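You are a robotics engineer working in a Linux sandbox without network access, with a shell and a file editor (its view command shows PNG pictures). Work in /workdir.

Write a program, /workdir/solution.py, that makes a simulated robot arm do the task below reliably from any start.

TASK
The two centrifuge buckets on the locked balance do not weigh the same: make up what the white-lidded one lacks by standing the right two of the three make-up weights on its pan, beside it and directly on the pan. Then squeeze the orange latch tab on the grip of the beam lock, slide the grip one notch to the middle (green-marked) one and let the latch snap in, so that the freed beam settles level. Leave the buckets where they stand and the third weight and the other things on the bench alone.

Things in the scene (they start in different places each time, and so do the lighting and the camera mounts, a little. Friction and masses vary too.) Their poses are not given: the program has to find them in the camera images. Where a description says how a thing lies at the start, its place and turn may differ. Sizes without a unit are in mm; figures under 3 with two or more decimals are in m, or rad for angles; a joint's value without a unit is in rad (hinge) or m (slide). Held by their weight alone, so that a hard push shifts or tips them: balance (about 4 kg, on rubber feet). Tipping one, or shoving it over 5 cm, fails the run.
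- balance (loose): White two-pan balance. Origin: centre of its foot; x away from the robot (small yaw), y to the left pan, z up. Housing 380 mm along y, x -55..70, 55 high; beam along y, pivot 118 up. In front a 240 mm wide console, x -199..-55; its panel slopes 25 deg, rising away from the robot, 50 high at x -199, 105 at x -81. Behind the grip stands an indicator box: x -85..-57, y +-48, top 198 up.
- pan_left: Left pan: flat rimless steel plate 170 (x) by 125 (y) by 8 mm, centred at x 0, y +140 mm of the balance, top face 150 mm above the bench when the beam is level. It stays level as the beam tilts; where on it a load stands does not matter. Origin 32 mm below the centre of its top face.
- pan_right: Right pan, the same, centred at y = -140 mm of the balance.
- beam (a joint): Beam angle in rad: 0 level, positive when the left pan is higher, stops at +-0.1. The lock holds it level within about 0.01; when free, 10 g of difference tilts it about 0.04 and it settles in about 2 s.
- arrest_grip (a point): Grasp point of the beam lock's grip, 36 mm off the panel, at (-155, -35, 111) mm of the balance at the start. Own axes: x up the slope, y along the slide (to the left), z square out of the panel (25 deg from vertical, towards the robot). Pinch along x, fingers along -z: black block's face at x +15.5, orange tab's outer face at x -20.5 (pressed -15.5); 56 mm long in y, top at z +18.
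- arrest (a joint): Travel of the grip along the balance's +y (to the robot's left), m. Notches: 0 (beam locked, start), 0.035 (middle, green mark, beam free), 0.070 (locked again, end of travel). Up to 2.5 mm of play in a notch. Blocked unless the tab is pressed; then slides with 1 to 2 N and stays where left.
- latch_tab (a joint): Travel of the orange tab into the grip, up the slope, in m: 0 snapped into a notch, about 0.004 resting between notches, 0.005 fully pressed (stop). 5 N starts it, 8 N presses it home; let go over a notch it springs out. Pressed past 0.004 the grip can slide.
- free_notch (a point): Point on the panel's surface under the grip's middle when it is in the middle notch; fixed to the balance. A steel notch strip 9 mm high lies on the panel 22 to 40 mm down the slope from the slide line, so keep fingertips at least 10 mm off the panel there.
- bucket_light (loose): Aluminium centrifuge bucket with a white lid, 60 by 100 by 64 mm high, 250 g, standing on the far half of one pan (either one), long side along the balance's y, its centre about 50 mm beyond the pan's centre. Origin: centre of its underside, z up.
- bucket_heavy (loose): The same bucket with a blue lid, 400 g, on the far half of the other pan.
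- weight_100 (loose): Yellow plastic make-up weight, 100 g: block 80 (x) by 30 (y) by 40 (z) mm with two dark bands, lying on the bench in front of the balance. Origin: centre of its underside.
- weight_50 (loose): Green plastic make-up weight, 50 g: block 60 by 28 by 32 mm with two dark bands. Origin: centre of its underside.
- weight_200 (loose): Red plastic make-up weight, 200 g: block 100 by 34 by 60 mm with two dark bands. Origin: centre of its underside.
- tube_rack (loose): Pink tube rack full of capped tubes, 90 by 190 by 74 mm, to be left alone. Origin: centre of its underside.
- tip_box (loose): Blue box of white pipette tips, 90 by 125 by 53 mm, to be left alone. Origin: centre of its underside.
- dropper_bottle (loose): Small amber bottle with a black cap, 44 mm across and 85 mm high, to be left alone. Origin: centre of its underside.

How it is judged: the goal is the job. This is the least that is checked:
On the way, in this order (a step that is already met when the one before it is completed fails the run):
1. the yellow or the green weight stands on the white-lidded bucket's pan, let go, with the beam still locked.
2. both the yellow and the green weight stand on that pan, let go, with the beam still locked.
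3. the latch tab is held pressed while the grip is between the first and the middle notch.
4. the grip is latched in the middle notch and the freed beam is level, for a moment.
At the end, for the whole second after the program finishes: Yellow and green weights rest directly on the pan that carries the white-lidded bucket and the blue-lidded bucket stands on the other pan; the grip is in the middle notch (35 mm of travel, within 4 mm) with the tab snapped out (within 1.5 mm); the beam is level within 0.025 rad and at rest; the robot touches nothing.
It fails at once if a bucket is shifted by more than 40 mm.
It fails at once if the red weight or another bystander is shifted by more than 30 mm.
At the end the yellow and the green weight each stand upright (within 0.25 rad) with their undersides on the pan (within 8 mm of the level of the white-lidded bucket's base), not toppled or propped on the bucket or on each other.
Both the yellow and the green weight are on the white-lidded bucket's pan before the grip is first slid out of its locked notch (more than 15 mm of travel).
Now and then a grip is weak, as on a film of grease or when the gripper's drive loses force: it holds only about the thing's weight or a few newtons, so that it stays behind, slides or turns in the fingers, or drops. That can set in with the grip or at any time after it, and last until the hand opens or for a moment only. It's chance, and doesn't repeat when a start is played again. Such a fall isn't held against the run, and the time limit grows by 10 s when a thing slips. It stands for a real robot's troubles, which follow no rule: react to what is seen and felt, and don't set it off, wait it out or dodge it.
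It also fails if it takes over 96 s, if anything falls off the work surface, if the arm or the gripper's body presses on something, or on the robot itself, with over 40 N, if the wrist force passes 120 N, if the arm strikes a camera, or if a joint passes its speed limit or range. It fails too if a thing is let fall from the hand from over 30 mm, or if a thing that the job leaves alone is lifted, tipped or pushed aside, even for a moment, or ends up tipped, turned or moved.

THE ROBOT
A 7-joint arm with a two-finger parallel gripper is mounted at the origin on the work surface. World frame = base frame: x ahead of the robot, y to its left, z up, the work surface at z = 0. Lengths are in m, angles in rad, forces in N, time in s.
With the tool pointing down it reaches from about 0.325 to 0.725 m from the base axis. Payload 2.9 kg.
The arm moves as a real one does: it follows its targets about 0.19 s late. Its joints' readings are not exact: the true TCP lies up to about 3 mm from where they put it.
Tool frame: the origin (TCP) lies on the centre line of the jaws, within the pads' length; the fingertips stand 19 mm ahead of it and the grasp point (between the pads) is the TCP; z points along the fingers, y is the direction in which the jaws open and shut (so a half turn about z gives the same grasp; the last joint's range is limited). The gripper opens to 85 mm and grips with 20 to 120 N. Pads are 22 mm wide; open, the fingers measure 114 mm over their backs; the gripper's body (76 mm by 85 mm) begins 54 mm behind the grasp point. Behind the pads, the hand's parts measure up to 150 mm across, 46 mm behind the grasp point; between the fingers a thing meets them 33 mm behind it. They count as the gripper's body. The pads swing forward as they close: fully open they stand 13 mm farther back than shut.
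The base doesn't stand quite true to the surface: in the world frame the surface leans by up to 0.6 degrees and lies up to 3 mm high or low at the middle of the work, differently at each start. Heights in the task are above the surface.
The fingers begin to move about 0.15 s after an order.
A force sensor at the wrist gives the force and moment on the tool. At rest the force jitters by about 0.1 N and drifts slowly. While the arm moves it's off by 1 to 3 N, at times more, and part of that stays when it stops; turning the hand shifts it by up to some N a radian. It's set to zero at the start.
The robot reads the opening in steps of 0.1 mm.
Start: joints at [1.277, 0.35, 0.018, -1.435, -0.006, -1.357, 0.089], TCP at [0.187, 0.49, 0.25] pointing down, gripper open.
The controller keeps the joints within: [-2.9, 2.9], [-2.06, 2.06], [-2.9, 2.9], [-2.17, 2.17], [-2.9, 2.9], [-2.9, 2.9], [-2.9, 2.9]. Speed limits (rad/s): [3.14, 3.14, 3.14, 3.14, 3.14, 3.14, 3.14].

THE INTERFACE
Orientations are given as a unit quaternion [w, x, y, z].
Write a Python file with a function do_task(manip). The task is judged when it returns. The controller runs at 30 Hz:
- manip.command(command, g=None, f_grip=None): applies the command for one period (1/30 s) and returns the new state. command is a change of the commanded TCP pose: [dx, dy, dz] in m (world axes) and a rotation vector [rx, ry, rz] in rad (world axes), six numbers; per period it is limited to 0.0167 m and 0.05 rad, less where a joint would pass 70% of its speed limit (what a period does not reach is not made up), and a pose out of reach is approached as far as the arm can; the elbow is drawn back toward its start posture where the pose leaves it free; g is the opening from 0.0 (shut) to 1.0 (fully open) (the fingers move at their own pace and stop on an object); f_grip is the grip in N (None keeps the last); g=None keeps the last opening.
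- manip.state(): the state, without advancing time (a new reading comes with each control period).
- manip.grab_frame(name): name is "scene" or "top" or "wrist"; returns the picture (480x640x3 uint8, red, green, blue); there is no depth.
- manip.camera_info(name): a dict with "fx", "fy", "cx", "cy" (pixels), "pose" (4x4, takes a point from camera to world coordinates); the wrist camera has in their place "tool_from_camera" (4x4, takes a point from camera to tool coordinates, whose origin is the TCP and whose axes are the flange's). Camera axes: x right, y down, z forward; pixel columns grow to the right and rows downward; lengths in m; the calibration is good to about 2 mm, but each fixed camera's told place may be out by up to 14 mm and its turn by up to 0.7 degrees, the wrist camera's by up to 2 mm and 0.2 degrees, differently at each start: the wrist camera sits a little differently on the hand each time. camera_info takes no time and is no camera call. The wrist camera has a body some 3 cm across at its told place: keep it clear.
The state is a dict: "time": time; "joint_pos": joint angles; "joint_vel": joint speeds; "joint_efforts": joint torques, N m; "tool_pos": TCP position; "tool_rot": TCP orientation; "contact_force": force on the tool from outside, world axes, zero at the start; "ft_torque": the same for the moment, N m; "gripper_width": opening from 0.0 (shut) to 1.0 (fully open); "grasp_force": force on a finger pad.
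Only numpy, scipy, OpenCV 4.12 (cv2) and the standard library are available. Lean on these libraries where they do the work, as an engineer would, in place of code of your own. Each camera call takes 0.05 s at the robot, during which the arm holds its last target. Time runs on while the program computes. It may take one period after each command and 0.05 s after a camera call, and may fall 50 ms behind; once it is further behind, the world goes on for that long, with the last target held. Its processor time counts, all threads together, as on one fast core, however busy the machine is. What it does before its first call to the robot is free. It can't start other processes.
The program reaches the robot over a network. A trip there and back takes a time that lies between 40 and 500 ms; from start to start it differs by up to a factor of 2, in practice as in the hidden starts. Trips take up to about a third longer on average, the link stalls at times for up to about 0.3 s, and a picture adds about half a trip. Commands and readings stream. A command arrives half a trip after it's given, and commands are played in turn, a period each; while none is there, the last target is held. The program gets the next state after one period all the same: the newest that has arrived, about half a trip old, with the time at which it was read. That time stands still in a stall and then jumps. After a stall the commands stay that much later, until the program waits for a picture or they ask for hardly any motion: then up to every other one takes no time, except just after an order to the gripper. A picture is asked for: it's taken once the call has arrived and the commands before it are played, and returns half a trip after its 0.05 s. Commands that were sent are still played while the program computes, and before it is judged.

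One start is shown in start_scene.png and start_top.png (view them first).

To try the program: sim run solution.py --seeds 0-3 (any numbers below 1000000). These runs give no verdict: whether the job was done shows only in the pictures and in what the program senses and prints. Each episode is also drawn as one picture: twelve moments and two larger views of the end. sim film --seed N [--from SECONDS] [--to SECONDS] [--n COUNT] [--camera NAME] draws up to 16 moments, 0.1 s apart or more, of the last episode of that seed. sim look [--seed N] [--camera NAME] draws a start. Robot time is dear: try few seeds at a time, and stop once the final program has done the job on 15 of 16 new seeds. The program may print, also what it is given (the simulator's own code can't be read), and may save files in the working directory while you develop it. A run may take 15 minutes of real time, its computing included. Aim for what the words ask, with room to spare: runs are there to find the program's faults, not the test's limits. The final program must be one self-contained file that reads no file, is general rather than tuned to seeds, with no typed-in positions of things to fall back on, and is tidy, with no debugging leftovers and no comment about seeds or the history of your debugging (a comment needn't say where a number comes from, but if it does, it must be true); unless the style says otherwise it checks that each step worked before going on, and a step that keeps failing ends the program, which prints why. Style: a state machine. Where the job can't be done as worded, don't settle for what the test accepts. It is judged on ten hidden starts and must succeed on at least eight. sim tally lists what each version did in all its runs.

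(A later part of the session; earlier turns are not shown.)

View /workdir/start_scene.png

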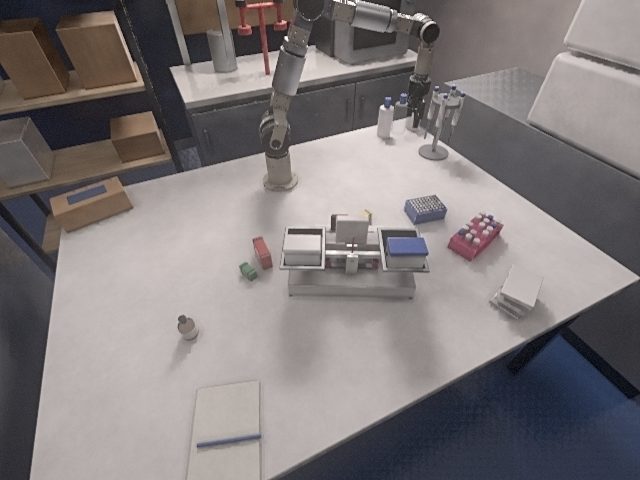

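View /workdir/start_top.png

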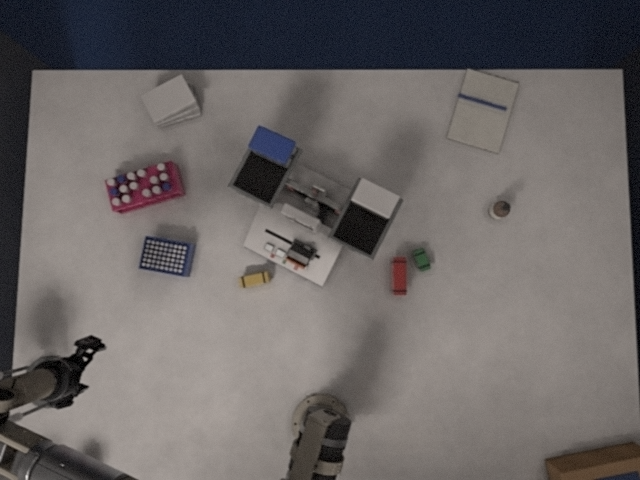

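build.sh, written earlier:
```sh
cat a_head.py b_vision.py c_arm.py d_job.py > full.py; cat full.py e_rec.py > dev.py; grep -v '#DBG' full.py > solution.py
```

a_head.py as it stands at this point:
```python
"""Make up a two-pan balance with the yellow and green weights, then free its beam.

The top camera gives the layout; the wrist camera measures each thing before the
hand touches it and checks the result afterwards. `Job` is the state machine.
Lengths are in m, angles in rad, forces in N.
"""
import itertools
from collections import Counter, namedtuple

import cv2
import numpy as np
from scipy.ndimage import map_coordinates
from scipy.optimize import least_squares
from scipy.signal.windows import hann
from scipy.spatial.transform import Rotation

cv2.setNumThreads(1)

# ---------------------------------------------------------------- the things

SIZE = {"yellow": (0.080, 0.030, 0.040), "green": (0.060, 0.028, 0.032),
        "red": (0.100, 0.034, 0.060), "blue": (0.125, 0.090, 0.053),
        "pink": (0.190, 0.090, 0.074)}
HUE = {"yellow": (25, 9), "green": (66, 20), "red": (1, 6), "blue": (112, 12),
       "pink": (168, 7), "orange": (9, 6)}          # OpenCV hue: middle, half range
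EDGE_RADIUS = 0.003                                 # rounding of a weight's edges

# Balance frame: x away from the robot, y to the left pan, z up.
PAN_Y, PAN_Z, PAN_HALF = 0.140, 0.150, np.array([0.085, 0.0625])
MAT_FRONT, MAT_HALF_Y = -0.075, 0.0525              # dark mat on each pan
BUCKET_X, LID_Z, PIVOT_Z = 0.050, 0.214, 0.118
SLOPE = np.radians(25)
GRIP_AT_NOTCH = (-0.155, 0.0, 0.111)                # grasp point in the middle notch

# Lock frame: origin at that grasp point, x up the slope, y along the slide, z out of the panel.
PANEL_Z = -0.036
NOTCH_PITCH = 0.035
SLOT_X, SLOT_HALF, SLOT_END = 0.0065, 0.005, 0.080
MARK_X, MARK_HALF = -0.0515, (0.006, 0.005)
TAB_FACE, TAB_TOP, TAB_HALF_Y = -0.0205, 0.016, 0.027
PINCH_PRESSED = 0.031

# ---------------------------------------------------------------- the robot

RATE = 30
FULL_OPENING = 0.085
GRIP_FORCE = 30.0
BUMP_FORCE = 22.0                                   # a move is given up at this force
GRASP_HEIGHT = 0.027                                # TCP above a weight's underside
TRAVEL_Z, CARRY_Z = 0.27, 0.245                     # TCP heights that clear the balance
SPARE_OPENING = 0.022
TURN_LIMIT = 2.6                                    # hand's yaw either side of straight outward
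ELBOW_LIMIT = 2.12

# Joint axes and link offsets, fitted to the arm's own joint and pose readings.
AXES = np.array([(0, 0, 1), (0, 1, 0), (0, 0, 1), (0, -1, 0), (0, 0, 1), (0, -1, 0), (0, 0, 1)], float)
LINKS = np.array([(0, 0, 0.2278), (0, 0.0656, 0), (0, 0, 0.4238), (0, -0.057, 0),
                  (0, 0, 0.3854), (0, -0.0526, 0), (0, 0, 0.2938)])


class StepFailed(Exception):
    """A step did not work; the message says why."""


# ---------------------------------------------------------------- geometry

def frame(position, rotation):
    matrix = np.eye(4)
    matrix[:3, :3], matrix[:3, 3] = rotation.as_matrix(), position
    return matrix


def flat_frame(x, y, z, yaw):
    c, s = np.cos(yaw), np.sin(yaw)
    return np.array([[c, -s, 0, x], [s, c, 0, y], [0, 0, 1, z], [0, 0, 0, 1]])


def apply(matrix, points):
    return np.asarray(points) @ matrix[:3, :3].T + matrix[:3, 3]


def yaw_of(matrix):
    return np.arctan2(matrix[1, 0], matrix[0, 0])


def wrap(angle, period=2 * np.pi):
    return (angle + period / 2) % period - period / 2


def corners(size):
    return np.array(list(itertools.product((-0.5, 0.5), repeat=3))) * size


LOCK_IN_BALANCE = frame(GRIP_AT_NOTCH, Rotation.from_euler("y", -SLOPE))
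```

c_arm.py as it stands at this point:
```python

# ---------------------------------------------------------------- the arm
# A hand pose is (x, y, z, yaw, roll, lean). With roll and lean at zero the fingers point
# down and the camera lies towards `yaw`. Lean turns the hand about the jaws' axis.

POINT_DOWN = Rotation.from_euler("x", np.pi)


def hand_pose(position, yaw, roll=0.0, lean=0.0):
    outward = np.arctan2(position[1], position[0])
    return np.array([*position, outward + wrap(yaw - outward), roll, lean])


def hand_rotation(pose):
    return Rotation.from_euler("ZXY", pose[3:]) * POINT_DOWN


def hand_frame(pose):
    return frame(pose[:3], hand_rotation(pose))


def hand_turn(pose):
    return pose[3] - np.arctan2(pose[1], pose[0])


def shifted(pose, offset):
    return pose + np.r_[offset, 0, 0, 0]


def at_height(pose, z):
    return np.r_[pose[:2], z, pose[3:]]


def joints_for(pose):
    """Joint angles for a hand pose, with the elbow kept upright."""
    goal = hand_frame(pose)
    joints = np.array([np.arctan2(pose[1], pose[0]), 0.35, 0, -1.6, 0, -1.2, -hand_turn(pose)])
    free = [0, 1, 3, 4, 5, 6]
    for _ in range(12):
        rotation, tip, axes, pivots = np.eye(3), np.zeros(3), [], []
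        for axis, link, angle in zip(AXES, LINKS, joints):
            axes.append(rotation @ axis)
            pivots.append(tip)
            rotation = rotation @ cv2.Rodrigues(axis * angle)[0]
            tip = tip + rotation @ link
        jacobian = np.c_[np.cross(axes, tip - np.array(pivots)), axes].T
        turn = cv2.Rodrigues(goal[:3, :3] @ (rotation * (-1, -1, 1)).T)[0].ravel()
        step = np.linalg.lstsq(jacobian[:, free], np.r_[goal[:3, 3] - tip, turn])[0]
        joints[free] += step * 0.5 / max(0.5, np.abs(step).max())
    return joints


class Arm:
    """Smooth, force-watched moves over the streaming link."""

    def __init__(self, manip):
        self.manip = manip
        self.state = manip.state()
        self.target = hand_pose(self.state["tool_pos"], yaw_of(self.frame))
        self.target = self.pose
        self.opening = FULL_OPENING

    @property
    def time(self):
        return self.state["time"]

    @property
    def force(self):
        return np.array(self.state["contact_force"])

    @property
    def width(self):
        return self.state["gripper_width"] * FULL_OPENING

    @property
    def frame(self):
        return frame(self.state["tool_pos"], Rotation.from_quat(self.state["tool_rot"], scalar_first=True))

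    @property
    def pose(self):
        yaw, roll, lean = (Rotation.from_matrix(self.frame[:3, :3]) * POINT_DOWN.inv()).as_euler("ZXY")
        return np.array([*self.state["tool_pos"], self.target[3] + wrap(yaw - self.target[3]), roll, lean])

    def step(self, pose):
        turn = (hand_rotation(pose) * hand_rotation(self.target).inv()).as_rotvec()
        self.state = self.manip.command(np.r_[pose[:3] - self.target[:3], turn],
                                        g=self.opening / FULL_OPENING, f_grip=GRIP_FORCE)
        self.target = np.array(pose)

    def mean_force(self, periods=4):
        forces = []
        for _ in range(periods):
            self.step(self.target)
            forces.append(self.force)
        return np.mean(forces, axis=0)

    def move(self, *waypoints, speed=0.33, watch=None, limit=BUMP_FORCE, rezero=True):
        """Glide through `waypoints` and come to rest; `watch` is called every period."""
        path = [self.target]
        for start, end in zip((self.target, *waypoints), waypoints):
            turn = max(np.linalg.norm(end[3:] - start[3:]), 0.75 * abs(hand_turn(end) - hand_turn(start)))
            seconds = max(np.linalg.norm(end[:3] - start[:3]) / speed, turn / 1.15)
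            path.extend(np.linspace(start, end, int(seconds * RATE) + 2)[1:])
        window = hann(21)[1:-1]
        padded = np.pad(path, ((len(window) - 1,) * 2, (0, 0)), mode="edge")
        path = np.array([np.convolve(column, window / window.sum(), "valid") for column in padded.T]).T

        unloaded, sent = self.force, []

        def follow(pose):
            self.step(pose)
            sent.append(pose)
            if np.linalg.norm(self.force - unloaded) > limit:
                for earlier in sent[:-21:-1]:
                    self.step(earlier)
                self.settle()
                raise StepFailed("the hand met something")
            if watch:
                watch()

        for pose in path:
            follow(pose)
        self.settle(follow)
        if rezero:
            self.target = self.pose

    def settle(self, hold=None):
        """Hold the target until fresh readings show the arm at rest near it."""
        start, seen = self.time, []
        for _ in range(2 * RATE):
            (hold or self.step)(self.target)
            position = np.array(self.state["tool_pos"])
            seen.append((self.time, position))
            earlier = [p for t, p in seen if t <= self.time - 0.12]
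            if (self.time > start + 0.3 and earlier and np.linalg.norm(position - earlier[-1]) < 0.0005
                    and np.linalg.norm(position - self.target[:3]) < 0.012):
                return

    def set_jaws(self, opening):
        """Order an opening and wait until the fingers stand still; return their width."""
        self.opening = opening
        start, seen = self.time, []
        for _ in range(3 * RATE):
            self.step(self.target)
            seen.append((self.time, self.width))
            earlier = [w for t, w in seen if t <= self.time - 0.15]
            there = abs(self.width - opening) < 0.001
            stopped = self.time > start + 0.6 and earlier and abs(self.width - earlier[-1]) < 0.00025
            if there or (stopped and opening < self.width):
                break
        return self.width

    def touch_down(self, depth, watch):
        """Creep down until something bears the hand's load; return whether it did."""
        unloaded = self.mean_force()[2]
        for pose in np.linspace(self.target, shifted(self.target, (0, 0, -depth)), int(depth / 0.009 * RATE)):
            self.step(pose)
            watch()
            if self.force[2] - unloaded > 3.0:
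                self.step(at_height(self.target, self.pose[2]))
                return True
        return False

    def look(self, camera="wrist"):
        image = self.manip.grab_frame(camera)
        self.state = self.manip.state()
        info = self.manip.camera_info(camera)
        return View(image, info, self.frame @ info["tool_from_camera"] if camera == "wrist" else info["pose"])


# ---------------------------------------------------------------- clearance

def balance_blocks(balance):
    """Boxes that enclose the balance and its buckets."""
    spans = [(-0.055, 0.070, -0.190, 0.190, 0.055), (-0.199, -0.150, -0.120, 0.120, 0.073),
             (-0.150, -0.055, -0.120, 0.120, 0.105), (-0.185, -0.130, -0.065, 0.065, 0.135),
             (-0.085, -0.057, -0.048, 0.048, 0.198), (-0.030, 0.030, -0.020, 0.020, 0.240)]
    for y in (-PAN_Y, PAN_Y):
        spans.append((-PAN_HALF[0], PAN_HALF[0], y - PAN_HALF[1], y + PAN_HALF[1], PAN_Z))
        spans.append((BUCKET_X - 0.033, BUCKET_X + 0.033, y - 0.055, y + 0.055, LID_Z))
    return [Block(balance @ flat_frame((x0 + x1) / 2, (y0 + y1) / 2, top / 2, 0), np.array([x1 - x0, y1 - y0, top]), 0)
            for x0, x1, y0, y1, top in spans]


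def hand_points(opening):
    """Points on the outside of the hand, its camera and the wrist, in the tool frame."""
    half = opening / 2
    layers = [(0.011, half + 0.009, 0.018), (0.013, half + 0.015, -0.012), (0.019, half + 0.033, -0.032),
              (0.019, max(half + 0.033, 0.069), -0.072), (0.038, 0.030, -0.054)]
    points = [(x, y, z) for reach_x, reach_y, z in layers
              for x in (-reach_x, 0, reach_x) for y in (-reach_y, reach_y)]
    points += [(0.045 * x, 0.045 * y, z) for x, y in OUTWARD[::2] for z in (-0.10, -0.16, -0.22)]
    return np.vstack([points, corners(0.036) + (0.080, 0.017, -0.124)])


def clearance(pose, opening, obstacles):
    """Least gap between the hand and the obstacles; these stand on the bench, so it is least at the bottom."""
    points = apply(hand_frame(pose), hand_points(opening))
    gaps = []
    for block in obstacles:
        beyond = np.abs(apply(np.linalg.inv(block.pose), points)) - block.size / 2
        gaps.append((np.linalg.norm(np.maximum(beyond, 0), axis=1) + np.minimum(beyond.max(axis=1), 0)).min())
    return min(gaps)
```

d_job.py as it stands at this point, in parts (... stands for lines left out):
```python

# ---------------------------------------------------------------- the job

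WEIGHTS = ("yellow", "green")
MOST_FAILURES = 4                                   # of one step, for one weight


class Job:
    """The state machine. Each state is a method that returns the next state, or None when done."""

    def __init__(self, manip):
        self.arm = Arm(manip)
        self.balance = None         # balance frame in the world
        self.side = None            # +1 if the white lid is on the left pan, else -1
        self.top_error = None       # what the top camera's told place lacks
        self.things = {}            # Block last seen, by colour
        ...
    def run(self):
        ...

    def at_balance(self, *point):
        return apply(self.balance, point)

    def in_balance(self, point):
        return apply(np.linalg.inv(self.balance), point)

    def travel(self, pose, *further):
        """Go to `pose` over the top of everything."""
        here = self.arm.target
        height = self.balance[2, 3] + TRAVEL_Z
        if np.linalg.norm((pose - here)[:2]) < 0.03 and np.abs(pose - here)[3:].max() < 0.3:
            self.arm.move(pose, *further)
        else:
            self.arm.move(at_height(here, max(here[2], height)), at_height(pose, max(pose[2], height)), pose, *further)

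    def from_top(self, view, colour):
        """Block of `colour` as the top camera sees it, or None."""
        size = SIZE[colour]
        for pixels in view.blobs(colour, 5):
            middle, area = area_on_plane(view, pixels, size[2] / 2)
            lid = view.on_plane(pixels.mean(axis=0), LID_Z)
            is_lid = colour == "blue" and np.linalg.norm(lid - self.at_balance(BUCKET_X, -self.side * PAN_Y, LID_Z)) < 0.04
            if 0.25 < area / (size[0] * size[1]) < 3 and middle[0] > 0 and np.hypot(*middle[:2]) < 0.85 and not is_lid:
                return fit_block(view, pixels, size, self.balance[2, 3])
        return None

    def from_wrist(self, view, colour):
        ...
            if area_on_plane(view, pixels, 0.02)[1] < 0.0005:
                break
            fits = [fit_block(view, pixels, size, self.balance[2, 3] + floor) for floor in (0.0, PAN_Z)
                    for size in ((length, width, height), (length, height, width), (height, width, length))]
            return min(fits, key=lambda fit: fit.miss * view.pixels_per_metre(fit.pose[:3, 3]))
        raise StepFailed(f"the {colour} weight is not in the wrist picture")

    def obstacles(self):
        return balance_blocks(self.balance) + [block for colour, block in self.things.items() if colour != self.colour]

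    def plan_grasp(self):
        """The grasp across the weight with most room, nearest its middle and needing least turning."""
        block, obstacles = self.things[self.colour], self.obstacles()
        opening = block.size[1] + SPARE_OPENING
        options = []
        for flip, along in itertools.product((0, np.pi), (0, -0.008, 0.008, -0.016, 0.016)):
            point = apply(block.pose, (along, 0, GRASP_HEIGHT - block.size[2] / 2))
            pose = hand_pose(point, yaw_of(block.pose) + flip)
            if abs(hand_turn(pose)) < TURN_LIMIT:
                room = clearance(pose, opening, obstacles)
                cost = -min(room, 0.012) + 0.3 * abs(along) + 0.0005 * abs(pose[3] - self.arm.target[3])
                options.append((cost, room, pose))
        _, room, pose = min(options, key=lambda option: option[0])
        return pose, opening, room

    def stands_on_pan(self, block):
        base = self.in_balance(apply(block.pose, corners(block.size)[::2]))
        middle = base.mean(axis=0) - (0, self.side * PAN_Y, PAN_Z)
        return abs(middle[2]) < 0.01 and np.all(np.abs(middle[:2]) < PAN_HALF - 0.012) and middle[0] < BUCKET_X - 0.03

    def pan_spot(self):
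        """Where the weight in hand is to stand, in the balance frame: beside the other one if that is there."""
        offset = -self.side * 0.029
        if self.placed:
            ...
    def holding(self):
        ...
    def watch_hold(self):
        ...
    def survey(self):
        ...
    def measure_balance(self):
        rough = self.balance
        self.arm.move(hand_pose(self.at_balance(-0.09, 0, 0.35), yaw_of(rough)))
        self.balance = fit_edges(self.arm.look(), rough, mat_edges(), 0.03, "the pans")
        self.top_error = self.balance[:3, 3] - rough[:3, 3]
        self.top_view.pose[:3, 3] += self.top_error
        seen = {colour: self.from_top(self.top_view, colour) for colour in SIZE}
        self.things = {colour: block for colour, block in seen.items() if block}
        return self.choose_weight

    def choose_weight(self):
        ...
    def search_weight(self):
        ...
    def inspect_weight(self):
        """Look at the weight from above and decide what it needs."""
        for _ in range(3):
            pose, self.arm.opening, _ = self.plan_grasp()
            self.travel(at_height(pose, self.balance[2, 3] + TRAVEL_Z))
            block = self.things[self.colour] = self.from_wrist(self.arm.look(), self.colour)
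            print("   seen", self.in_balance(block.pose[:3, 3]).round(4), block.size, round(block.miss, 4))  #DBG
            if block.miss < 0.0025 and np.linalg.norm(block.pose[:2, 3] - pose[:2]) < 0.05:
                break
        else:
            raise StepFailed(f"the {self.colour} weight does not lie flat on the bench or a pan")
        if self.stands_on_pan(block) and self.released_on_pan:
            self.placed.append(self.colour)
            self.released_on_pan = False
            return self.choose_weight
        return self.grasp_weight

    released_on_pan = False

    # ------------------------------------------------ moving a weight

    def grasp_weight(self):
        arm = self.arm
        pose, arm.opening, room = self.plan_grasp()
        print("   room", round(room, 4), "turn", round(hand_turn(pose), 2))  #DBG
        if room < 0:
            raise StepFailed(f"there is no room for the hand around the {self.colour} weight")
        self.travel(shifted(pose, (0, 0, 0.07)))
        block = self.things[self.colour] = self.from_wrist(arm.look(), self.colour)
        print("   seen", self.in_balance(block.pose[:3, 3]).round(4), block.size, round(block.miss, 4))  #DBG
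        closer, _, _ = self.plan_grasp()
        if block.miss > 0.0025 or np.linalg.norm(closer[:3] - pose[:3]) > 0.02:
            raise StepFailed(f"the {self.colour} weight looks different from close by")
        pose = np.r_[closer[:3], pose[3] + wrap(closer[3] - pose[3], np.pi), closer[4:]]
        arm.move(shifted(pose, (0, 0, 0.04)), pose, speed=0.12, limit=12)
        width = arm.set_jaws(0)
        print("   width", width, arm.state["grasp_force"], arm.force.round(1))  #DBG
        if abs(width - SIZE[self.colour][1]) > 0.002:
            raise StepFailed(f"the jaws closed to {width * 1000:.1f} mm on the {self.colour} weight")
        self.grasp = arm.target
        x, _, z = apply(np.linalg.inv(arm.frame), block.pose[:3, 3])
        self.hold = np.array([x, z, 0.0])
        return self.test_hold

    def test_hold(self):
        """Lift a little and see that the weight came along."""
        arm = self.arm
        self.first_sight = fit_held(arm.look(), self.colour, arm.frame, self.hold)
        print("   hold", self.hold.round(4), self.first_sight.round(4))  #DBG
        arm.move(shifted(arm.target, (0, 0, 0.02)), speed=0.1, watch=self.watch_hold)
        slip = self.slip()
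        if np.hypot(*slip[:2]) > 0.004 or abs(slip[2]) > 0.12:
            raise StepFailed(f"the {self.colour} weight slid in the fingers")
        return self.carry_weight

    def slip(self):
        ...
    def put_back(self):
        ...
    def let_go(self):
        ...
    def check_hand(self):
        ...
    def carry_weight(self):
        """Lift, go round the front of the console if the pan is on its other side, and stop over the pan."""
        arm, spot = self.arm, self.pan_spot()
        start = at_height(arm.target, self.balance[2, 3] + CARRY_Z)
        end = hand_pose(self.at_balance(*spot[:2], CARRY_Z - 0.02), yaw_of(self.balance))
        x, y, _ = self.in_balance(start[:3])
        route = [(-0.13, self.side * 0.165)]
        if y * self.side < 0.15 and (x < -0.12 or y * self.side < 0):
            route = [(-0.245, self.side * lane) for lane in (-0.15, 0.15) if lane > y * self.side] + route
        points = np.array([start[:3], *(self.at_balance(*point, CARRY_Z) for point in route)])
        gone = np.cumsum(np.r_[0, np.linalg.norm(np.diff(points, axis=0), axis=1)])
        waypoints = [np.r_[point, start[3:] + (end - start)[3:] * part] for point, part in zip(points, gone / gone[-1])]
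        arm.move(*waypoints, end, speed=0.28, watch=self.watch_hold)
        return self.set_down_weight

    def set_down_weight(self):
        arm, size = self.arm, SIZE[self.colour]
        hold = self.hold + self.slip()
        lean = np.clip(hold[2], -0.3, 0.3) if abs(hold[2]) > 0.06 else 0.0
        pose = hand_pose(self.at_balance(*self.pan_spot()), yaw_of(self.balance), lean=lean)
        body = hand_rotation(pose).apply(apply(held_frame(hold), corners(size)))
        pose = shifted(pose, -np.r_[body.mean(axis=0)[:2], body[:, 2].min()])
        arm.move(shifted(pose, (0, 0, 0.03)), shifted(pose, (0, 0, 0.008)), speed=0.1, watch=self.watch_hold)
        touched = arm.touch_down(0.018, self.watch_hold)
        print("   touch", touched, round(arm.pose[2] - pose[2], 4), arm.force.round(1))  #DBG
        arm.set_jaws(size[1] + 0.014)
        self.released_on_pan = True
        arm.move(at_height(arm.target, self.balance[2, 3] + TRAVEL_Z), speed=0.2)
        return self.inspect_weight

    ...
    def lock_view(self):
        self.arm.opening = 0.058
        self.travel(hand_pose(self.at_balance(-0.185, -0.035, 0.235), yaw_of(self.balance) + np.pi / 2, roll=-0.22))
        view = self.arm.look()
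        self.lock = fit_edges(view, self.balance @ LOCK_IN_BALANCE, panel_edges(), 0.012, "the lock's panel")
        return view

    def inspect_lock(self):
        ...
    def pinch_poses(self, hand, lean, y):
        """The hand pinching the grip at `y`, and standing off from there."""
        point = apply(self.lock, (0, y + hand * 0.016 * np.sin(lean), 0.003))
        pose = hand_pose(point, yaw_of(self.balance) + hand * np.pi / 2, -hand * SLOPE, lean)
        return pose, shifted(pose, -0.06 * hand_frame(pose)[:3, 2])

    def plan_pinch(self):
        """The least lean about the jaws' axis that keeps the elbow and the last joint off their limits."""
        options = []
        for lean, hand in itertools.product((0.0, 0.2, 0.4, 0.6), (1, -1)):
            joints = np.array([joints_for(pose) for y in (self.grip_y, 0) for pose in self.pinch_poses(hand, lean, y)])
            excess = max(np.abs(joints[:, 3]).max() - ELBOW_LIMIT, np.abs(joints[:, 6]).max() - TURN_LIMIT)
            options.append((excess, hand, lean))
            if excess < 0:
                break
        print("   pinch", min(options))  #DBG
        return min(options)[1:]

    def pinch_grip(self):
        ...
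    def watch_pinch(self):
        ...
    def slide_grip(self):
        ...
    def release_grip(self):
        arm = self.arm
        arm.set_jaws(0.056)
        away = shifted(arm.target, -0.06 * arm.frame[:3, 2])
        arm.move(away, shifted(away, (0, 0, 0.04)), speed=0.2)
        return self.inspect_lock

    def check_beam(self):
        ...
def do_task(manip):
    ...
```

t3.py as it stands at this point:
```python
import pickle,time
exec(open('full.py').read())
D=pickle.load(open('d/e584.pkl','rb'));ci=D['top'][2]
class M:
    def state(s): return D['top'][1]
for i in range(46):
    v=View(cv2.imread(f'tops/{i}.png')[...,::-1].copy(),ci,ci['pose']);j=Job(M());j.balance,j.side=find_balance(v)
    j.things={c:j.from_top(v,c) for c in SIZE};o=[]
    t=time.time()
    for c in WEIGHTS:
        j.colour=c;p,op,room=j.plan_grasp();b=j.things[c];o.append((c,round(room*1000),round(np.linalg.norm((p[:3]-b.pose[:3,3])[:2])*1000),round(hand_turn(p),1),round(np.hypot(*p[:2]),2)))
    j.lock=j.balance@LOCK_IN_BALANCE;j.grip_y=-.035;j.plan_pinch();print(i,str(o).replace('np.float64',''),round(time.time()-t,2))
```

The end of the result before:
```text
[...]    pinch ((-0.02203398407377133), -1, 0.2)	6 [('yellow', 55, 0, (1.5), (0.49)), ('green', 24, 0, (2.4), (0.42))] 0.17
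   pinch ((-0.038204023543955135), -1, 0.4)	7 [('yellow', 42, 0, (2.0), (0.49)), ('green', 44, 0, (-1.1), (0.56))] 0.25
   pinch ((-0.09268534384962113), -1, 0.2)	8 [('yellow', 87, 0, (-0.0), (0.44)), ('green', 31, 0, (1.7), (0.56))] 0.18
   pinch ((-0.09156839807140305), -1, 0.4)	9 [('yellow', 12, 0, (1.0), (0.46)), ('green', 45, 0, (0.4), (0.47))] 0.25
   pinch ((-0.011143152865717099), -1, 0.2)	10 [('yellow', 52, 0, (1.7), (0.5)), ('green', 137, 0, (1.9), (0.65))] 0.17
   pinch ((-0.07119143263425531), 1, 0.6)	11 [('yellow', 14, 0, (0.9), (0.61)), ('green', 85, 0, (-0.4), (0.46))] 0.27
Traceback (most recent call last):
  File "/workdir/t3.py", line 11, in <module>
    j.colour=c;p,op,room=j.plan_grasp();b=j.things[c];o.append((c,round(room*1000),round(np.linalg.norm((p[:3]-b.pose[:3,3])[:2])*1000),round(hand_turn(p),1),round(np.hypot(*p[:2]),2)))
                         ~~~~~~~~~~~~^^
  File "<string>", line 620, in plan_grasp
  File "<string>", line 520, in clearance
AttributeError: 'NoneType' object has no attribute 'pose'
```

```bash
cd /workdir; python3 - <<'E'
def sub(f,a,b,n=1):
    s=open(f).read(); assert a in s,(f,a); open(f,'w').write(s.replace(a,b))
def between(f,a,b,new):
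    s=open(f).read(); i=s.index(a); j=s.index(b,i) if b else len(s); open(f,'w').write(s[:i]+new+s[j:])
open('ed.py','w').write('''def sub(f,a,b):
    s=open(f).read(); assert a in s,(f,a); open(f,'w').write(s.replace(a,b))
def between(f,a,b,new):
    s=open(f).read(); i=s.index(a); j=s.index(b,i) if b else len(s); open(f,'w').write(s[:i]+new+s[j:])
''')
sub('a_head.py','GRASP_HEIGHT = 0.027                                # TCP above a weight\'s underside','TIP_GAP = 0.008                                     # fingertips above what a weight stands on')
sub('c_arm.py','def at_height','''def backed(pose, distance):
    """`pose` drawn back along the fingers."""
    return shifted(pose, -distance * hand_rotation(pose).as_matrix()[:, 2])


def backed_to(pose, z):
    return backed(pose, (z - pose[2]) / (np.cos(pose[4]) * np.cos(pose[5])))


def at_height''')
between('c_arm.py','def hand_points',None,'''def hand_points(opening):
    """Points on the outside of the hand, its camera and the wrist, in the tool frame."""
    half, tip = opening / 2, 0.019 - 0.013 * (opening / FULL_OPENING) ** 2.5
    layers = [(0.011, half + 0.008, tip), (0.011, half + 0.0145, tip - 0.020), (0.014, half + 0.0325, tip - 0.044),
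              (0.014, max(half + 0.0325, 0.068), tip - 0.092), (0.038, 0.030, -0.054)]
    points = [(x, y, z) for reach_x, reach_y, z in layers
              for x in (-reach_x, 0, reach_x) for y in (-reach_y, reach_y)]
    points += [(0.043 * x, 0.043 * y, z) for x, y in OUTWARD[::2] for z in (-0.09, -0.15, -0.21)]
    return np.vstack([points, corners(0.034) + (0.080, 0.017, -0.124)])


def clearance(pose, opening, obstacles):
    """Least gap between the obstacles and the hand as it comes in along its fingers to `pose`."""
    swept = hand_points(opening) - np.outer((0, 0.04, 0.08, 0.13, 0.18), (0, 0, 1))[:, None]
    points = apply(hand_frame(pose), swept.reshape(-1, 3))
    gaps = [0.05]
    for block in obstacles:
        if np.linalg.norm(block.pose[:2, 3] - pose[:2]) < 0.17 + np.hypot(*block.size[:2]) / 2:
            beyond = np.abs((points - block.pose[:3, 3]) @ block.pose[:3, :3]) - block.size / 2
            gaps.append((np.linalg.norm(np.maximum(beyond, 0), axis=1) + np.minimum(beyond.max(axis=1), 0)).min())
    return min(gaps)


def grasp_pose(block, yaw, roll, lean, along, opening):
    """The hand round a block, `along` from its middle, with the fingertips just off what it stands on."""
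    floor = block.pose[2, 3] - block.size[2] / 2
    pose = hand_pose(apply(block.pose, (along, 0, 0)), yaw, roll, lean)
    fingers = hand_rotation(pose).apply(np.vstack([hand_points(opening), hand_points(opening - SPARE_OPENING)]))
    return backed_to(pose, floor + TIP_GAP - fingers[:, 2].min())

''')
between('d_job.py','    def plan_grasp','    def stands_on_pan','''    def plan_grasp(self):
        """The plainest grasp across the weight that has room; returns pose, opening and room."""
        block, obstacles = self.things[self.colour], self.obstacles()
        opening = block.size[1] + SPARE_OPENING
        best = None
        for awkward, roll, lean, along in GRASP_CHOICES:
            if best and best[0] < awkward - AMPLE_ROOM:
                break
            for flip in (0, np.pi):
                pose = grasp_pose(block, yaw_of(block.pose) + flip, roll, lean, along, opening)
                if abs(hand_turn(pose)) < TURN_LIMIT:
                    room = clearance(pose, opening, obstacles)
                    turning = abs(pose[3] - self.arm.target[3]) + abs(pose[3] - yaw_of(self.balance))
                    cost = awkward - min(room, AMPLE_ROOM) + 0.0002 * turning
                    if not best or cost < best[0]:
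                        best = (cost, pose, opening, room)
        return best[1:]

''')
sub('d_job.py','''

class Job:''','''AMPLE_ROOM = 0.012
# (awkwardness in m of room, roll, lean, shift along the weight), plainest first
GRASP_CHOICES = sorted((0.03 * abs(roll) + 0.015 * abs(lean) + 0.4 * abs(along), roll, lean, along)
                       for roll in (0, -0.15, 0.15, -0.28, 0.28, -0.4, 0.4)
                       for lean in (0, -0.15, 0.15, -0.3, 0.3) for along in (0, -0.01, 0.01))


class Job:''')
sub('t3.py','j.things={c:j.from_top(v,c) for c in SIZE}','j.things={c:j.from_top(v,c) for c in SIZE};print([c for c in SIZE if not j.things[c]],end="");j.things={c:b for c,b in j.things.items() if b}')
sub('t3.py','round(hand_turn(p),1)','p[4:].tolist()')
sub('d_job.py','(0.0, 0.2, 0.4, 0.6)','(0.0, 0.2, 0.35, 0.5, 0.62)')
E
sh build.sh; python3 t3.py | paste - - | sed 's/np.float64//g'
```

```text
[]   pinch ((-0.07766714274815012), 1, 0.35)	0 [('yellow', 17, 0, [0.0, 0.0], (0.42)), ('green', 12, 5, [0.28, 0.0], (0.51))] 0.43
[]   pinch ((0.0674354934416197), -1, 0.62)	1 [('yellow', 50, 0, [0.0, 0.0], (0.52)), ('green', 15, 0, [0.0, 0.0], (0.54))] 0.6
[]   pinch ((-0.036723754499692784), -1, 0.35)	2 [('yellow', 50, 0, [0.0, 0.0], (0.45)), ('green', 50, 0, [0.0, 0.0], (0.44))] 0.37
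[]   pinch ((-0.054524751841906305), 1, 0.0)	3 [('yellow', 41, 0, [0.0, 0.0], (0.54)), ('green', 50, 0, [0.0, 0.0], (0.46))] 0.08
[]   pinch ((-0.05883308142618793), 1, 0.5)	4 [('yellow', 9, 6, [0.4, 0.0], (0.52)), ('green', 0, 0, [0.0, 0.0], (0.52))] 0.73
[]   pinch ((-0.009662261765097657), -1, 0.35)	5 [('yellow', 50, 0, [0.0, 0.0], (0.55)), ('green', 50, 0, [0.0, 0.0], (0.53))] 0.35
[]   pinch ((-0.02203398407377133), -1, 0.2)	6 [('yellow', 50, 0, [0.0, 0.0], (0.49)), ('green', 28, 0, [0.0, 0.0], (0.42))] 0.22
[]   pinch ((-0.019371818767528026), -1, 0.35)	7 [('yellow', 44, 0, [0.0, 0.0], (0.49)), ('green', 45, 0, [0.0, 0.0], (0.56))] 0.38
[]   pinch ((-0.09268534384962113), -1, 0.2)	8 [('yellow', 50, 0, [0.0, 0.0], (0.44)), ('green', 30, 0, [0.0, 0.0], (0.56))] 0.19
[]   pinch ((-0.0665964375189323), -1, 0.35)	9 [('yellow', 12, 0, [0.0, 0.0], (0.46)), ('green', 46, 0, [0.0, 0.0], (0.47))] 0.34
[]   pinch ((-0.011143152865717099), -1, 0.2)	10 [('yellow', 50, 0, [0.0, 0.0], (0.5)), ('green', 50, 0, [0.0, 0.0], (0.65))] 0.24
[]   pinch ((-0.010633172582610761), 1, 0.5)	11 [('yellow', 18, 0, [0.0, 0.0], (0.61)), ('green', 50, 0, [0.0, 0.0], (0.46))] 0.36
['pink']   pinch ((-0.029063884941658014), -1, 0.35)	12 [('yellow', 26, 0, [0.0, 0.0], (0.43)), ('green', 50, 0, [0.0, 0.0], (0.51))] 0.39
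['pink']   pinch ((-0.024896557025275712), -1, 0.35)	13 [('yellow', 50, 0, [0.0, 0.0], (0.45)), ('green', 50, 0, [0.0, 0.0], (0.63))] 0.36
[]   pinch ((-0.03478930668250202), -1, 0.2)	14 [('yellow', 13, 13, [0.0, 0.3], (0.49)), ('green', 50, 0, [0.0, 0.0], (0.43))] 0.34
[]   pinch ((-0.044293707503448854), 1, 0.2)	15 [('yellow', 23, 0, [0.0, 0.0], (0.52)), ('green', 13, 2, [0.15, 0.0], (0.49))] 0.21
[]   pinch ((-0.011958012314442712), 1, 0.5)	16 [('yellow', 50, 0, [0.0, 0.0], (0.41)), ('green', 33, 0, [0.0, 0.0], (0.57))] 0.42
[]   pinch ((-0.0346385087873049), -1, 0.2)	17 [('yellow', 11, 0, [0.0, 0.0], (0.5)), ('green', 11, 0, [0.0, 0.0], (0.51))] 0.22
[]   pinch ((-0.03179452683976125), -1, 0.2)	18 [('yellow', 4, 6, [-0.4, 0.0], (0.5)), ('green', 50, 0, [0.0, 0.0], (0.44))] 0.79
[]   pinch ((-0.0880803247332218), 1, 0.5)	19 [('yellow', 19, 0, [0.0, 0.0], (0.45)), ('green', 22, 0, [0.0, 0.0], (0.57))] 0.48
[]   pinch ((-0.07069069755764623), -1, 0.2)	20 [('yellow', 50, 0, [0.0, 0.0], (0.66)), ('green', 27, 0, [0.0, 0.0], (0.46))] 0.18
[]   pinch ((-0.009859269412876515), -1, 0.2)	21 [('yellow', 14, 0, [0.0, 0.0], (0.48)), ('green', 50, 0, [0.0, 0.0], (0.6))] 0.17
[]   pinch ((-0.0687372020225765), -1, 0.35)	22 [('yellow', 50, 0, [0.0, 0.0], (0.63)), ('green', 24, 0, [0.0, 0.0], (0.47))] 0.25
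[]   pinch ((-0.00745371504595882), 1, 0.35)	23 [('yellow', 43, 0, [0.0, 0.0], (0.48)), ('green', 13, 2, [0.0, -0.15], (0.48))] 0.21
[]   pinch ((-0.061209127976932454), -1, 0.5)	24 [('yellow', 10, 0, [0.0, 0.0], (0.43)), ('green', 24, 0, [0.0, 0.0], (0.47))] 0.31
[]   pinch ((-0.020041012831965688), -1, 0.35)	25 [('yellow', 17, 0, [0.0, 0.0], (0.51)), ('green', 22, 0, [0.0, 0.0], (0.49))] 0.33
[]   pinch ((-0.05920956158898383), -1, 0.2)	26 [('yellow', 20, 0, [0.0, 0.0], (0.59)), ('green', 22, 0, [0.0, 0.0], (0.56))] 0.2
[]   pinch ((-0.022383437041135767), -1, 0.35)	27 [('yellow', 35, 0, [0.0, 0.0], (0.6)), ('green', 14, 10, [0.0, 0.0], (0.46))] 0.34
[]   pinch ((-0.018861755300344285), -1, 0.35)	28 [('yellow', 45, 0, [0.0, 0.0], (0.46)), ('green', 50, 0, [0.0, 0.0], (0.44))] 0.38
[]   pinch ((-0.024803509035263183), 1, 0.5)	29 [('yellow', 42, 0, [0.0, 0.0], (0.56)), ('green', 10, 0, [0.0, 0.0], (0.58))] 0.49
['blue']   pinch ((-0.07726191351882639), -1, 0.2)	30 [('yellow', 41, 0, [0.0, 0.0], (0.56)), ('green', 50, 0, [0.0, 0.0], (0.55))] 0.24
[]   pinch ((-0.004474444226741703), 1, 0.5)	31 [('yellow', 49, 0, [0.0, 0.0], (0.38)), ('green', 14, 2, [0.15, 0.0], (0.51))] 0.52
[]   pinch ((-0.04629843430287384), -1, 0.2)	32 [('yellow', 32, 0, [0.0, 0.0], (0.54)), ('green', 28, 0, [0.0, 0.0], (0.54))] 0.24
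[]   pinch ((-0.033166691040213525), -1, 0.2)	33 [('yellow', 13, 0, [0.0, 0.0], (0.53)), ('green', 35, 0, [0.0, 0.0], (0.46))] 0.17
[]   pinch ((0.022770946125300284), -1, 0.62)	34 [('yellow', 14, 1, [0.15, 0.0], (0.53)), ('green', 18, 5, [-0.28, 0.0], (0.49))] 0.69
[]   pinch ((-0.011346894303433608), -1, 0.2)	35 [('yellow', 18, 0, [0.0, 0.0], (0.47)), ('green', 39, 0, [0.0, 0.0], (0.48))] 0.25
[]   pinch ((-0.03836805900900231), -1, 0.5)	36 [('yellow', 12, 0, [0.0, 0.0], (0.45)), ('green', 12, 0, [0.0, 0.0], (0.61))] 0.44
[]   pinch ((-0.015926336803828267), -1, 0.2)	37 [('yellow', 50, 0, [0.0, 0.0], (0.41)), ('green', 25, 0, [0.0, 0.0], (0.46))] 0.25
[]   pinch ((-0.03190196734222006), -1, 0.35)	38 [('yellow', 44, 0, [0.0, 0.0], (0.58)), ('green', 36, 0, [0.0, 0.0], (0.47))] 0.41
[]   pinch ((-0.0657524550599442), 1, 0.5)	39 [('yellow', 50, 0, [0.0, 0.0], (0.67)), ('green', 50, 0, [0.0, 0.0], (0.51))] 0.44
['pink']   pinch ((-0.043307300124113546), -1, 0.62)	40 [('yellow', 50, 0, [0.0, 0.0], (0.59)), ('green', 50, 0, [0.0, 0.0], (0.51))] 0.59
[]   pinch ((-0.014623984482391439), 1, 0.35)	41 [('yellow', 22, 0, [0.0, 0.0], (0.56)), ('green', 50, 0, [0.0, 0.0], (0.64))] 0.27
[]   pinch ((-0.040276953370796065), -1, 0.2)	42 [('yellow', 41, 0, [0.0, 0.0], (0.49)), ('green', 21, 0, [0.0, 0.0], (0.46))] 0.21
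[]   pinch ((-0.08307066852343103), -1, 0.2)	43 [('yellow', 12, 1, [-0.15, 0.0], (0.54)), ('green', 50, 0, [0.0, 0.0], (0.54))] 0.19
[]   pinch ((-0.12518652887425818), -1, 0.2)	44 [('yellow', 18, 0, [0.0, 0.0], (0.6)), ('green', 45, 0, [0.0, 0.0], (0.51))] 0.22
[]   pinch ((-0.08835362564476323), -1, 0.2)	45 [('yellow', 19, 0, [0.0, 0.0], (0.57)), ('green', 37, 0, [0.0, 0.0], (0.48))] 0.21
```

```bash
cd /workdir; python3 - <<'E'
from ed import *
sub('c_arm.py','''(-0.199, -0.150, -0.120, 0.120, 0.073),
             (-0.150, -0.055, -0.120, 0.120, 0.105), (-0.185, -0.130, -0.065, 0.065, 0.135),
             (-0.085, -0.057, -0.048, 0.048, 0.198), (-0.030, 0.030, -0.020, 0.020, 0.240)]
''','''(-0.185, -0.130, -0.065, 0.065, 0.135),
             (-0.085, -0.057, -0.048, 0.048, 0.198), (-0.030, 0.030, -0.020, 0.020, 0.240)]
    spans += [(x, -0.055, -0.120, 0.120, top) for x, top in ((-0.199, 0.064), (-0.169, 0.078), (-0.139, 0.092), (-0.109, 0.105))]
''')
sub('c_arm.py','hand_points(opening - SPARE_OPENING)','hand_points(block.size[1])')
sub('d_job.py','''        opening = block.size[1] + SPARE_OPENING
        best = None
        for awkward, roll, lean, along in GRASP_CHOICES:
''','''        best = None
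        for awkward, roll, lean, along, spare in GRASP_CHOICES:
            opening = block.size[1] + spare
''')
between('d_job.py','# (awkwardness','\n\nclass Job','''# (awkwardness counted as lost room, roll, lean, shift along the weight, spare opening), plainest first
GRASP_CHOICES = sorted(
    (0.025 * abs(roll) + 0.015 * abs(lean) + 0.4 * abs(along) + 0.2 * (SPARE_OPENING - spare), roll, lean, along, spare)
    for roll, lean, along, spare in itertools.product(
        (0, -0.15, 0.15, -0.28, 0.28, -0.4, 0.4), (0, -0.15, 0.15, -0.3, 0.3), (0, -0.01, 0.01), (SPARE_OPENING, 0.014))
    if not (roll and spare < SPARE_OPENING))
''')
between('d_job.py','    def travel','    def from_top','''    def travel(self, pose):
        """Go to `pose` over the top of everything, leaving and arriving along the fingers."""
        here = self.arm.target
        height = self.balance[2, 3] + TRAVEL_Z
        if np.linalg.norm(backed_to(here, pose[2])[:2] - pose[:2]) < 0.012 and np.abs(pose - here)[3:].max() < 0.12:
            self.arm.move(pose, speed=0.25)
        else:
            self.arm.move(backed_to(here, max(here[2], height)), backed_to(pose, max(pose[2], height)), pose)

''')
sub('d_job.py','''    def obstacles(self)''','''    def remeasure_neighbours(self, view):
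        """Replace the top camera's word on the other things wherever the wrist picture shows them whole."""
        for colour, block in self.things.items():
            outline = view.project(apply(block.pose, corners(block.size)))
            if colour in (self.colour, *self.placed) or outline.min() < 0 or np.any(outline.max(axis=0) > (640, 330)):
                continue
            for pixels in view.blobs(colour, 17)[:2]:
                fit = fit_block(view, pixels, block.size, self.balance[2, 3])
                if fit.miss < 0.003 and np.linalg.norm(fit.pose[:3, 3] - block.pose[:3, 3]) < 0.015:
                    print("   neighbour", colour, (fit.pose[:3, 3] - block.pose[:3, 3]).round(4), round(fit.miss, 4))  #DBG
                    self.things[colour] = fit

    def obstacles(self)''')
sub('d_job.py','''            self.travel(at_height(pose, self.balance[2, 3] + TRAVEL_Z))
            block = self.things[self.colour] = self.from_wrist(self.arm.look(), self.colour)
''','''            self.travel(backed_to(pose, self.balance[2, 3] + TRAVEL_Z))
            view = self.arm.look()
            block = self.things[self.colour] = self.from_wrist(view, self.colour)
''')
sub('d_job.py','''            return self.choose_weight
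        return self.grasp_weight''','''            return self.choose_weight
        self.remeasure_neighbours(view)
        return self.grasp_weight''')
between('d_job.py','    def grasp_weight','    def test_hold','''    def grasp_weight(self):
        arm, (planned, opening, room, along) = self.arm, self.plan_grasp()
        print("   room", round(room, 4), "turn", round(hand_turn(planned), 2), planned[4:], along, opening)  #DBG
        if room < -0.002:
            raise StepFailed(f"there is no room for the hand around the {self.colour} weight")
        arm.opening = opening
        self.travel(backed(planned, 0.075))
        block = self.things[self.colour] = self.from_wrist(arm.look(), self.colour)
        print("   seen", self.in_balance(block.pose[:3, 3]).round(4), block.size, round(block.miss, 4))  #DBG
        turn = wrap(yaw_of(block.pose) - planned[3], np.pi)
        pose = grasp_pose(block, planned[3] + turn, *planned[4:], along, opening)
        if block.miss > 0.0025 or np.linalg.norm(pose[:3] - planned[:3]) > 0.01 or abs(turn) > 0.15:
            raise StepFailed(f"the {self.colour} weight looks different from close by")
        arm.move(backed(pose, 0.045), pose, speed=0.12, limit=12)
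        width = arm.set_jaws(0)
        print("   width", width, arm.state["grasp_force"], arm.force.round(1))  #DBG
        if abs(width - SIZE[self.colour][1]) > 0.002:
            raise StepFailed(f"the jaws closed to {width * 1000:.1f} mm on the {self.colour} weight")
        self.grasp = arm.target
        x, _, z = apply(np.linalg.inv(arm.frame), block.pose[:3, 3])
        self.hold = np.array([x, z - width / 2 * abs(np.tan(pose[4])), -pose[5]])
        return self.test_hold

''')
sub('d_job.py','best = (cost, pose, opening, room)','best = (cost, pose, opening, room, along)')
sub('d_job.py','returns pose, opening and room','returns pose, opening, room and shift')
sub('d_job.py','pose, self.arm.opening, _ = self.plan_grasp()','pose, self.arm.opening, *_ = self.plan_grasp()')
sub('d_job.py','''        arm.move(shifted(arm.target, (0, 0, 0.02)), speed=0.1''','''        arm.move(backed(arm.target, 0.02), speed=0.1''')
sub('d_job.py','start = at_height(arm.target, self','start = backed_to(arm.target, self')
sub('d_job.py','CARRY_Z - 0.02), yaw_of(self.balance))','CARRY_Z - 0.02), yaw_of(self.balance), lean=-self.hold[2])')
sub('d_job.py','lean = np.clip(hold[2], -0.3, 0.3) if abs(hold[2]) > 0.06 else 0.0','lean = np.clip(-hold[2], -0.4, 0.3)')
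sub('d_job.py','''        arm.move(at_height(arm.target, self.balance[2, 3] + TRAVEL_Z), speed=0.2)''','''        self.things[self.colour] = Block(self.balance @ flat_frame(*self.pan_spot() + (0, 0, size[2] / 2), 0), np.array(size), 0)
        arm.move(backed_to(arm.target, self.balance[2, 3] + TRAVEL_Z), speed=0.2)''')
sub('d_job.py','return pose, shifted(pose, -0.06 * hand_frame(pose)[:3, 2])','return pose, backed(pose, 0.06)')
sub('d_job.py','away = shifted(arm.target, -0.06 * arm.frame[:3, 2])','away = backed(arm.target, 0.06)')
sub('d_job.py','''        self.travel(hand_pose(self.at_balance(-0.185, -0.035, 0.235), yaw_of(self.balance) + np.pi / 2, roll=-0.22))
''','''        pose = hand_pose(self.at_balance(-0.195, -0.045, 0.235), yaw_of(self.balance) + np.pi / 2, roll=-0.22)
        if self.lock is None:
            self.travel(pose)
        else:
            self.arm.move(pose)
''')
sub('t3.py','p,op,room=','p,op,room,_=')
E
python3 - <<'E'
import numpy as np
from scipy.spatial.transform import Rotation as R
# sign check: block upright seen from leaned hand
H=R.from_euler('ZXY',[0,0,.3])*R.from_euler('x',np.pi); print((H.inv()*R.from_euler('x',np.pi)).as_rotvec())
E
```

```text
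[2.47445912e-32 3.00000000e-01 3.67394040e-17]
```

```bash
cd /workdir; sed -i 's/, -pose\[5\]\])/, pose[5]])/; s/lean=-self.hold\[2\]/lean=self.hold[2]/; s/np.clip(-hold\[2\]/np.clip(hold[2]/' d_job.py; sh build.sh; sim run dev.py --seeds 2
```

```text
seed 2: stopped at 96.01 s: out of time (96.01 s, 0.71 s of it while the program computed)
  peaks (forces smoothed over 0.04 s; joint_speed as a share of its limit): {'wrist_N': 19.45, 'joint_speed': 0.53}
  printed:
      0.0 s  survey 
      0.1 s  measure_balance 
      4.2 s  choose_weight 
      4.2 s  inspect_weight yellow
       seen [-0.2083  0.29    0.02  ] [0.08 0.03 0.04] 0.0006
      7.3 s  grasp_weight yellow
       room 0.05 turn 1.11 [0. 0.] 0 0.052
       seen [-0.2093  0.2907  0.02  ] [0.08 0.03 0.04] 0.0004
       width 0.0294862412177986 31.476491689682007 [0.5 0.8 5. ]
     12.2 s  test_hold yellow
       hold [-0.      0.0064  0.    ] [ 0.0026 -0.0046 -0.0041]
       slip [-0.0001 -0.0004 -0.0064] 30.85971236228943
     13.7 s  carry_weight yellow
     18.1 s  set_down_weight yellow
       slip [ 0.0016 -0.002   0.0145] 30.759292244911194
       touch True 0.001 [-0.9 -0.7  2.5]
     24.2 s  inspect_weight yellow
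       seen [-0.0372  0.1115  0.17  ] [0.08 0.03 0.04] 0.0004
     25.5 s  choose_weight yellow
     25.5 s  inspect_weight green
       seen [-0.318  -0.2937  0.016 ] [0.06  0.028 0.032] 0.0007
       neighbour red [0.0067 0.0057 0.    ] 0.0008
     29.4 s  grasp_weight green
       room 0.05 turn 1.74 [0. 0.] 0 0.05
       seen [-0.3163 -0.2932  0.016 ] [0.06  0.028 0.032] 0.0005
       width 0.02724677985948478 31.26529097557068 [ 0.2 -0.1  5.3]
     34.4 s  test_hold green
       hold [0.0001 0.0102 0.    ] [-0.0004  0.009   0.0269]
       slip [-0.0001  0.0001 -0.0137] 30.566627383232117
     36.1 s  carry_weight green
     41.0 s  set_down_weight green
       slip [ 0.0001  0.0021 -0.0989] 30.537133812904358
       touch True 0.0037 [-1.2 -0.2  3.8]
     46.1 s  inspect_weight green
       seen [-0.0374  0.1706  0.166 ] [0.06  0.028 0.032] 0.0003
     47.5 s  choose_weight green
     47.5 s  inspect_lock 
       lock [-0.0008 -0.0001 -0.0025] -0.0338 -0.0001
     50.8 s  pinch_grip 
       pinch (np.float64(-0.0012398641560356083), -1, 0.2)
       push 7.2 0.03 31.5
       push 7.1 0.03 31.5
       push 7.0 0.03 31.5
       push 7.2 0.03 31.5
       push 7.1 0.03 31.5
       push 7.0 0.03 31.5
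       push 7.2 0.03 31.5
       push 7.1 0.03 31.5
       push 7.1 0.03 31.5
       push 7.1 0.03 31.5
       push 7.1 0.03 31.5
       push 7.2 0.03 31.5
       push 7.1 0.03 31.5
       push 7.2 0.03 31.5
       push 7.0 0.03 31.5
       push 7.1 0.03 31.5
       push 7.0 0.03 31.5
       push 7.1 0.03 31.5
       push 7.1 0.03 31.5
       push 7.0 0.03 31.5
       push 6.3 0.03 31.2
       push 6.0 0.03 31.0
       push 5.7 0.03 30.9
       push 5.6 0.03 30.8
       push 5.6 0.03 30.7
       push 5.3 0.03 30.6
       push 5.2 0.03 30.4
       push 4.8 0.03 30.1
       push 4.7 0.03 29.9
       push 4.7 0.03 29.8
     58.6 s  slide_grip 
       slid [4.01122373e-04 2.55208609e-02 4.16135888e-05] [-5.4 -1.4 17. ] 0.02998389929742389
     60.5 s  release_grip 
     62.6 s  inspect_lock 
       lock [-0.0007  0.0001 -0.0024] -0.0085 0.0038
     66.9 s  pinch_grip 
       pinch (np.float64(-0.0011236094532756091), -1, 0.2)
       push 5.8 0.03 32.1
       push 5.8 0.03 32.1
       push 5.7 0.03 32.1
       push 5.9 0.03 32.1
       push 5.9 0.03 32.1
       push 5.9 0.03 32.1
       push 5.9 0.03 32.1
       push 5.9 0.03 32.1
       push 5.9 0.03 32.1
       push 5.9 0.03 32.1
       push 5.9 0.03 32.1
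       push 6.0 0.03 32.1
       push 6.0 0.03 32.1
       push 6.0 0.03 32.1
       push 5.9 0.03 32.1
       push 5.9 0.03 32.1
       push 5.8 0.03 32.1
       push 5.9 0.03 32.1
       push 6.1 0.03 32.1
       push 5.9 0.03 32.1
       push 5.9 0.03 32.1
       push 5.8 0.03 32.1
       push 5.9 0.03 32.1
       push 5.9 0.03 32.1
       push 6.0 0.03 32.1
       push 5.9 0.03 32.1
       push 6.0 0.03 32.1
       push 5.8 0.03 32.1
       push 5.8 0.03 32.1
       push 5.5 0.03 31.8
     74.7 s  slide_grip 
       slid [ 9.32072334e-05  1.44503864e-03 -7.07977160e-05] [-5.1 -1.3 16.4] 0.02998389929742389
     75.9 s  release_grip 
     78.0 s  inspect_lock 
       lock [-0.0007  0.0001 -0.0023] -0.0065 0.0038
     82.3 s  pinch_grip 
       pinch (np.float64(-0.0011576822803531783), -1, 0.2)
       push 5.8 0.03 32.1
       push 6.0 0.03 32.1
       push 5.9 0.03 32.1
       push 5.9 0.03 32.1
       push 5.8 0.03 32.1
       push 5.9 0.03 32.1
       push 5.8 0.03 32.1
       push 5.9 0.03 32.1
       push 5.8 0.03 32.1
       push 5.8 0.03 32.1
       push 5.8 0.03 32.1
       push 5.8 0.03 32.1
       push 5.9 0.03 32.1
       push 5.9 0.03 32.1
       push 5.8 0.03 32.0
       push 5.8 0.03 32.0
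       push 5.8 0.03 32.0
       push 5.9 0.03 32.0
       push 5.7 0.03 32.0
       push 5.8 0.03 32.0
       push 5.8 0.03 32.0
       push 5.8 0.03 32.0
       push 5.9 0.03 32.0
       push 5.8 0.03 32.0
       push 5.7 0.03 32.0
       push 5.7 0.03 32.0
       push 5.8 0.03 32.0
       push 5.7 0.03 32.0
       push 5.8 0.03 32.0
       push 5.3 0.03 31.6
     90.0 s  slide_grip 
       slid [ 7.37971428e-05  5.54123830e-05 -8.15254722e-05] [-5.6 -1.  17.2] 0.02998389929742389
     91.2 s  release_grip 
     93.3 s  inspect_lock 
    saved 455356
seed 2 drawn, picture: /workdir/pics/film_6_2.png
1 run
```

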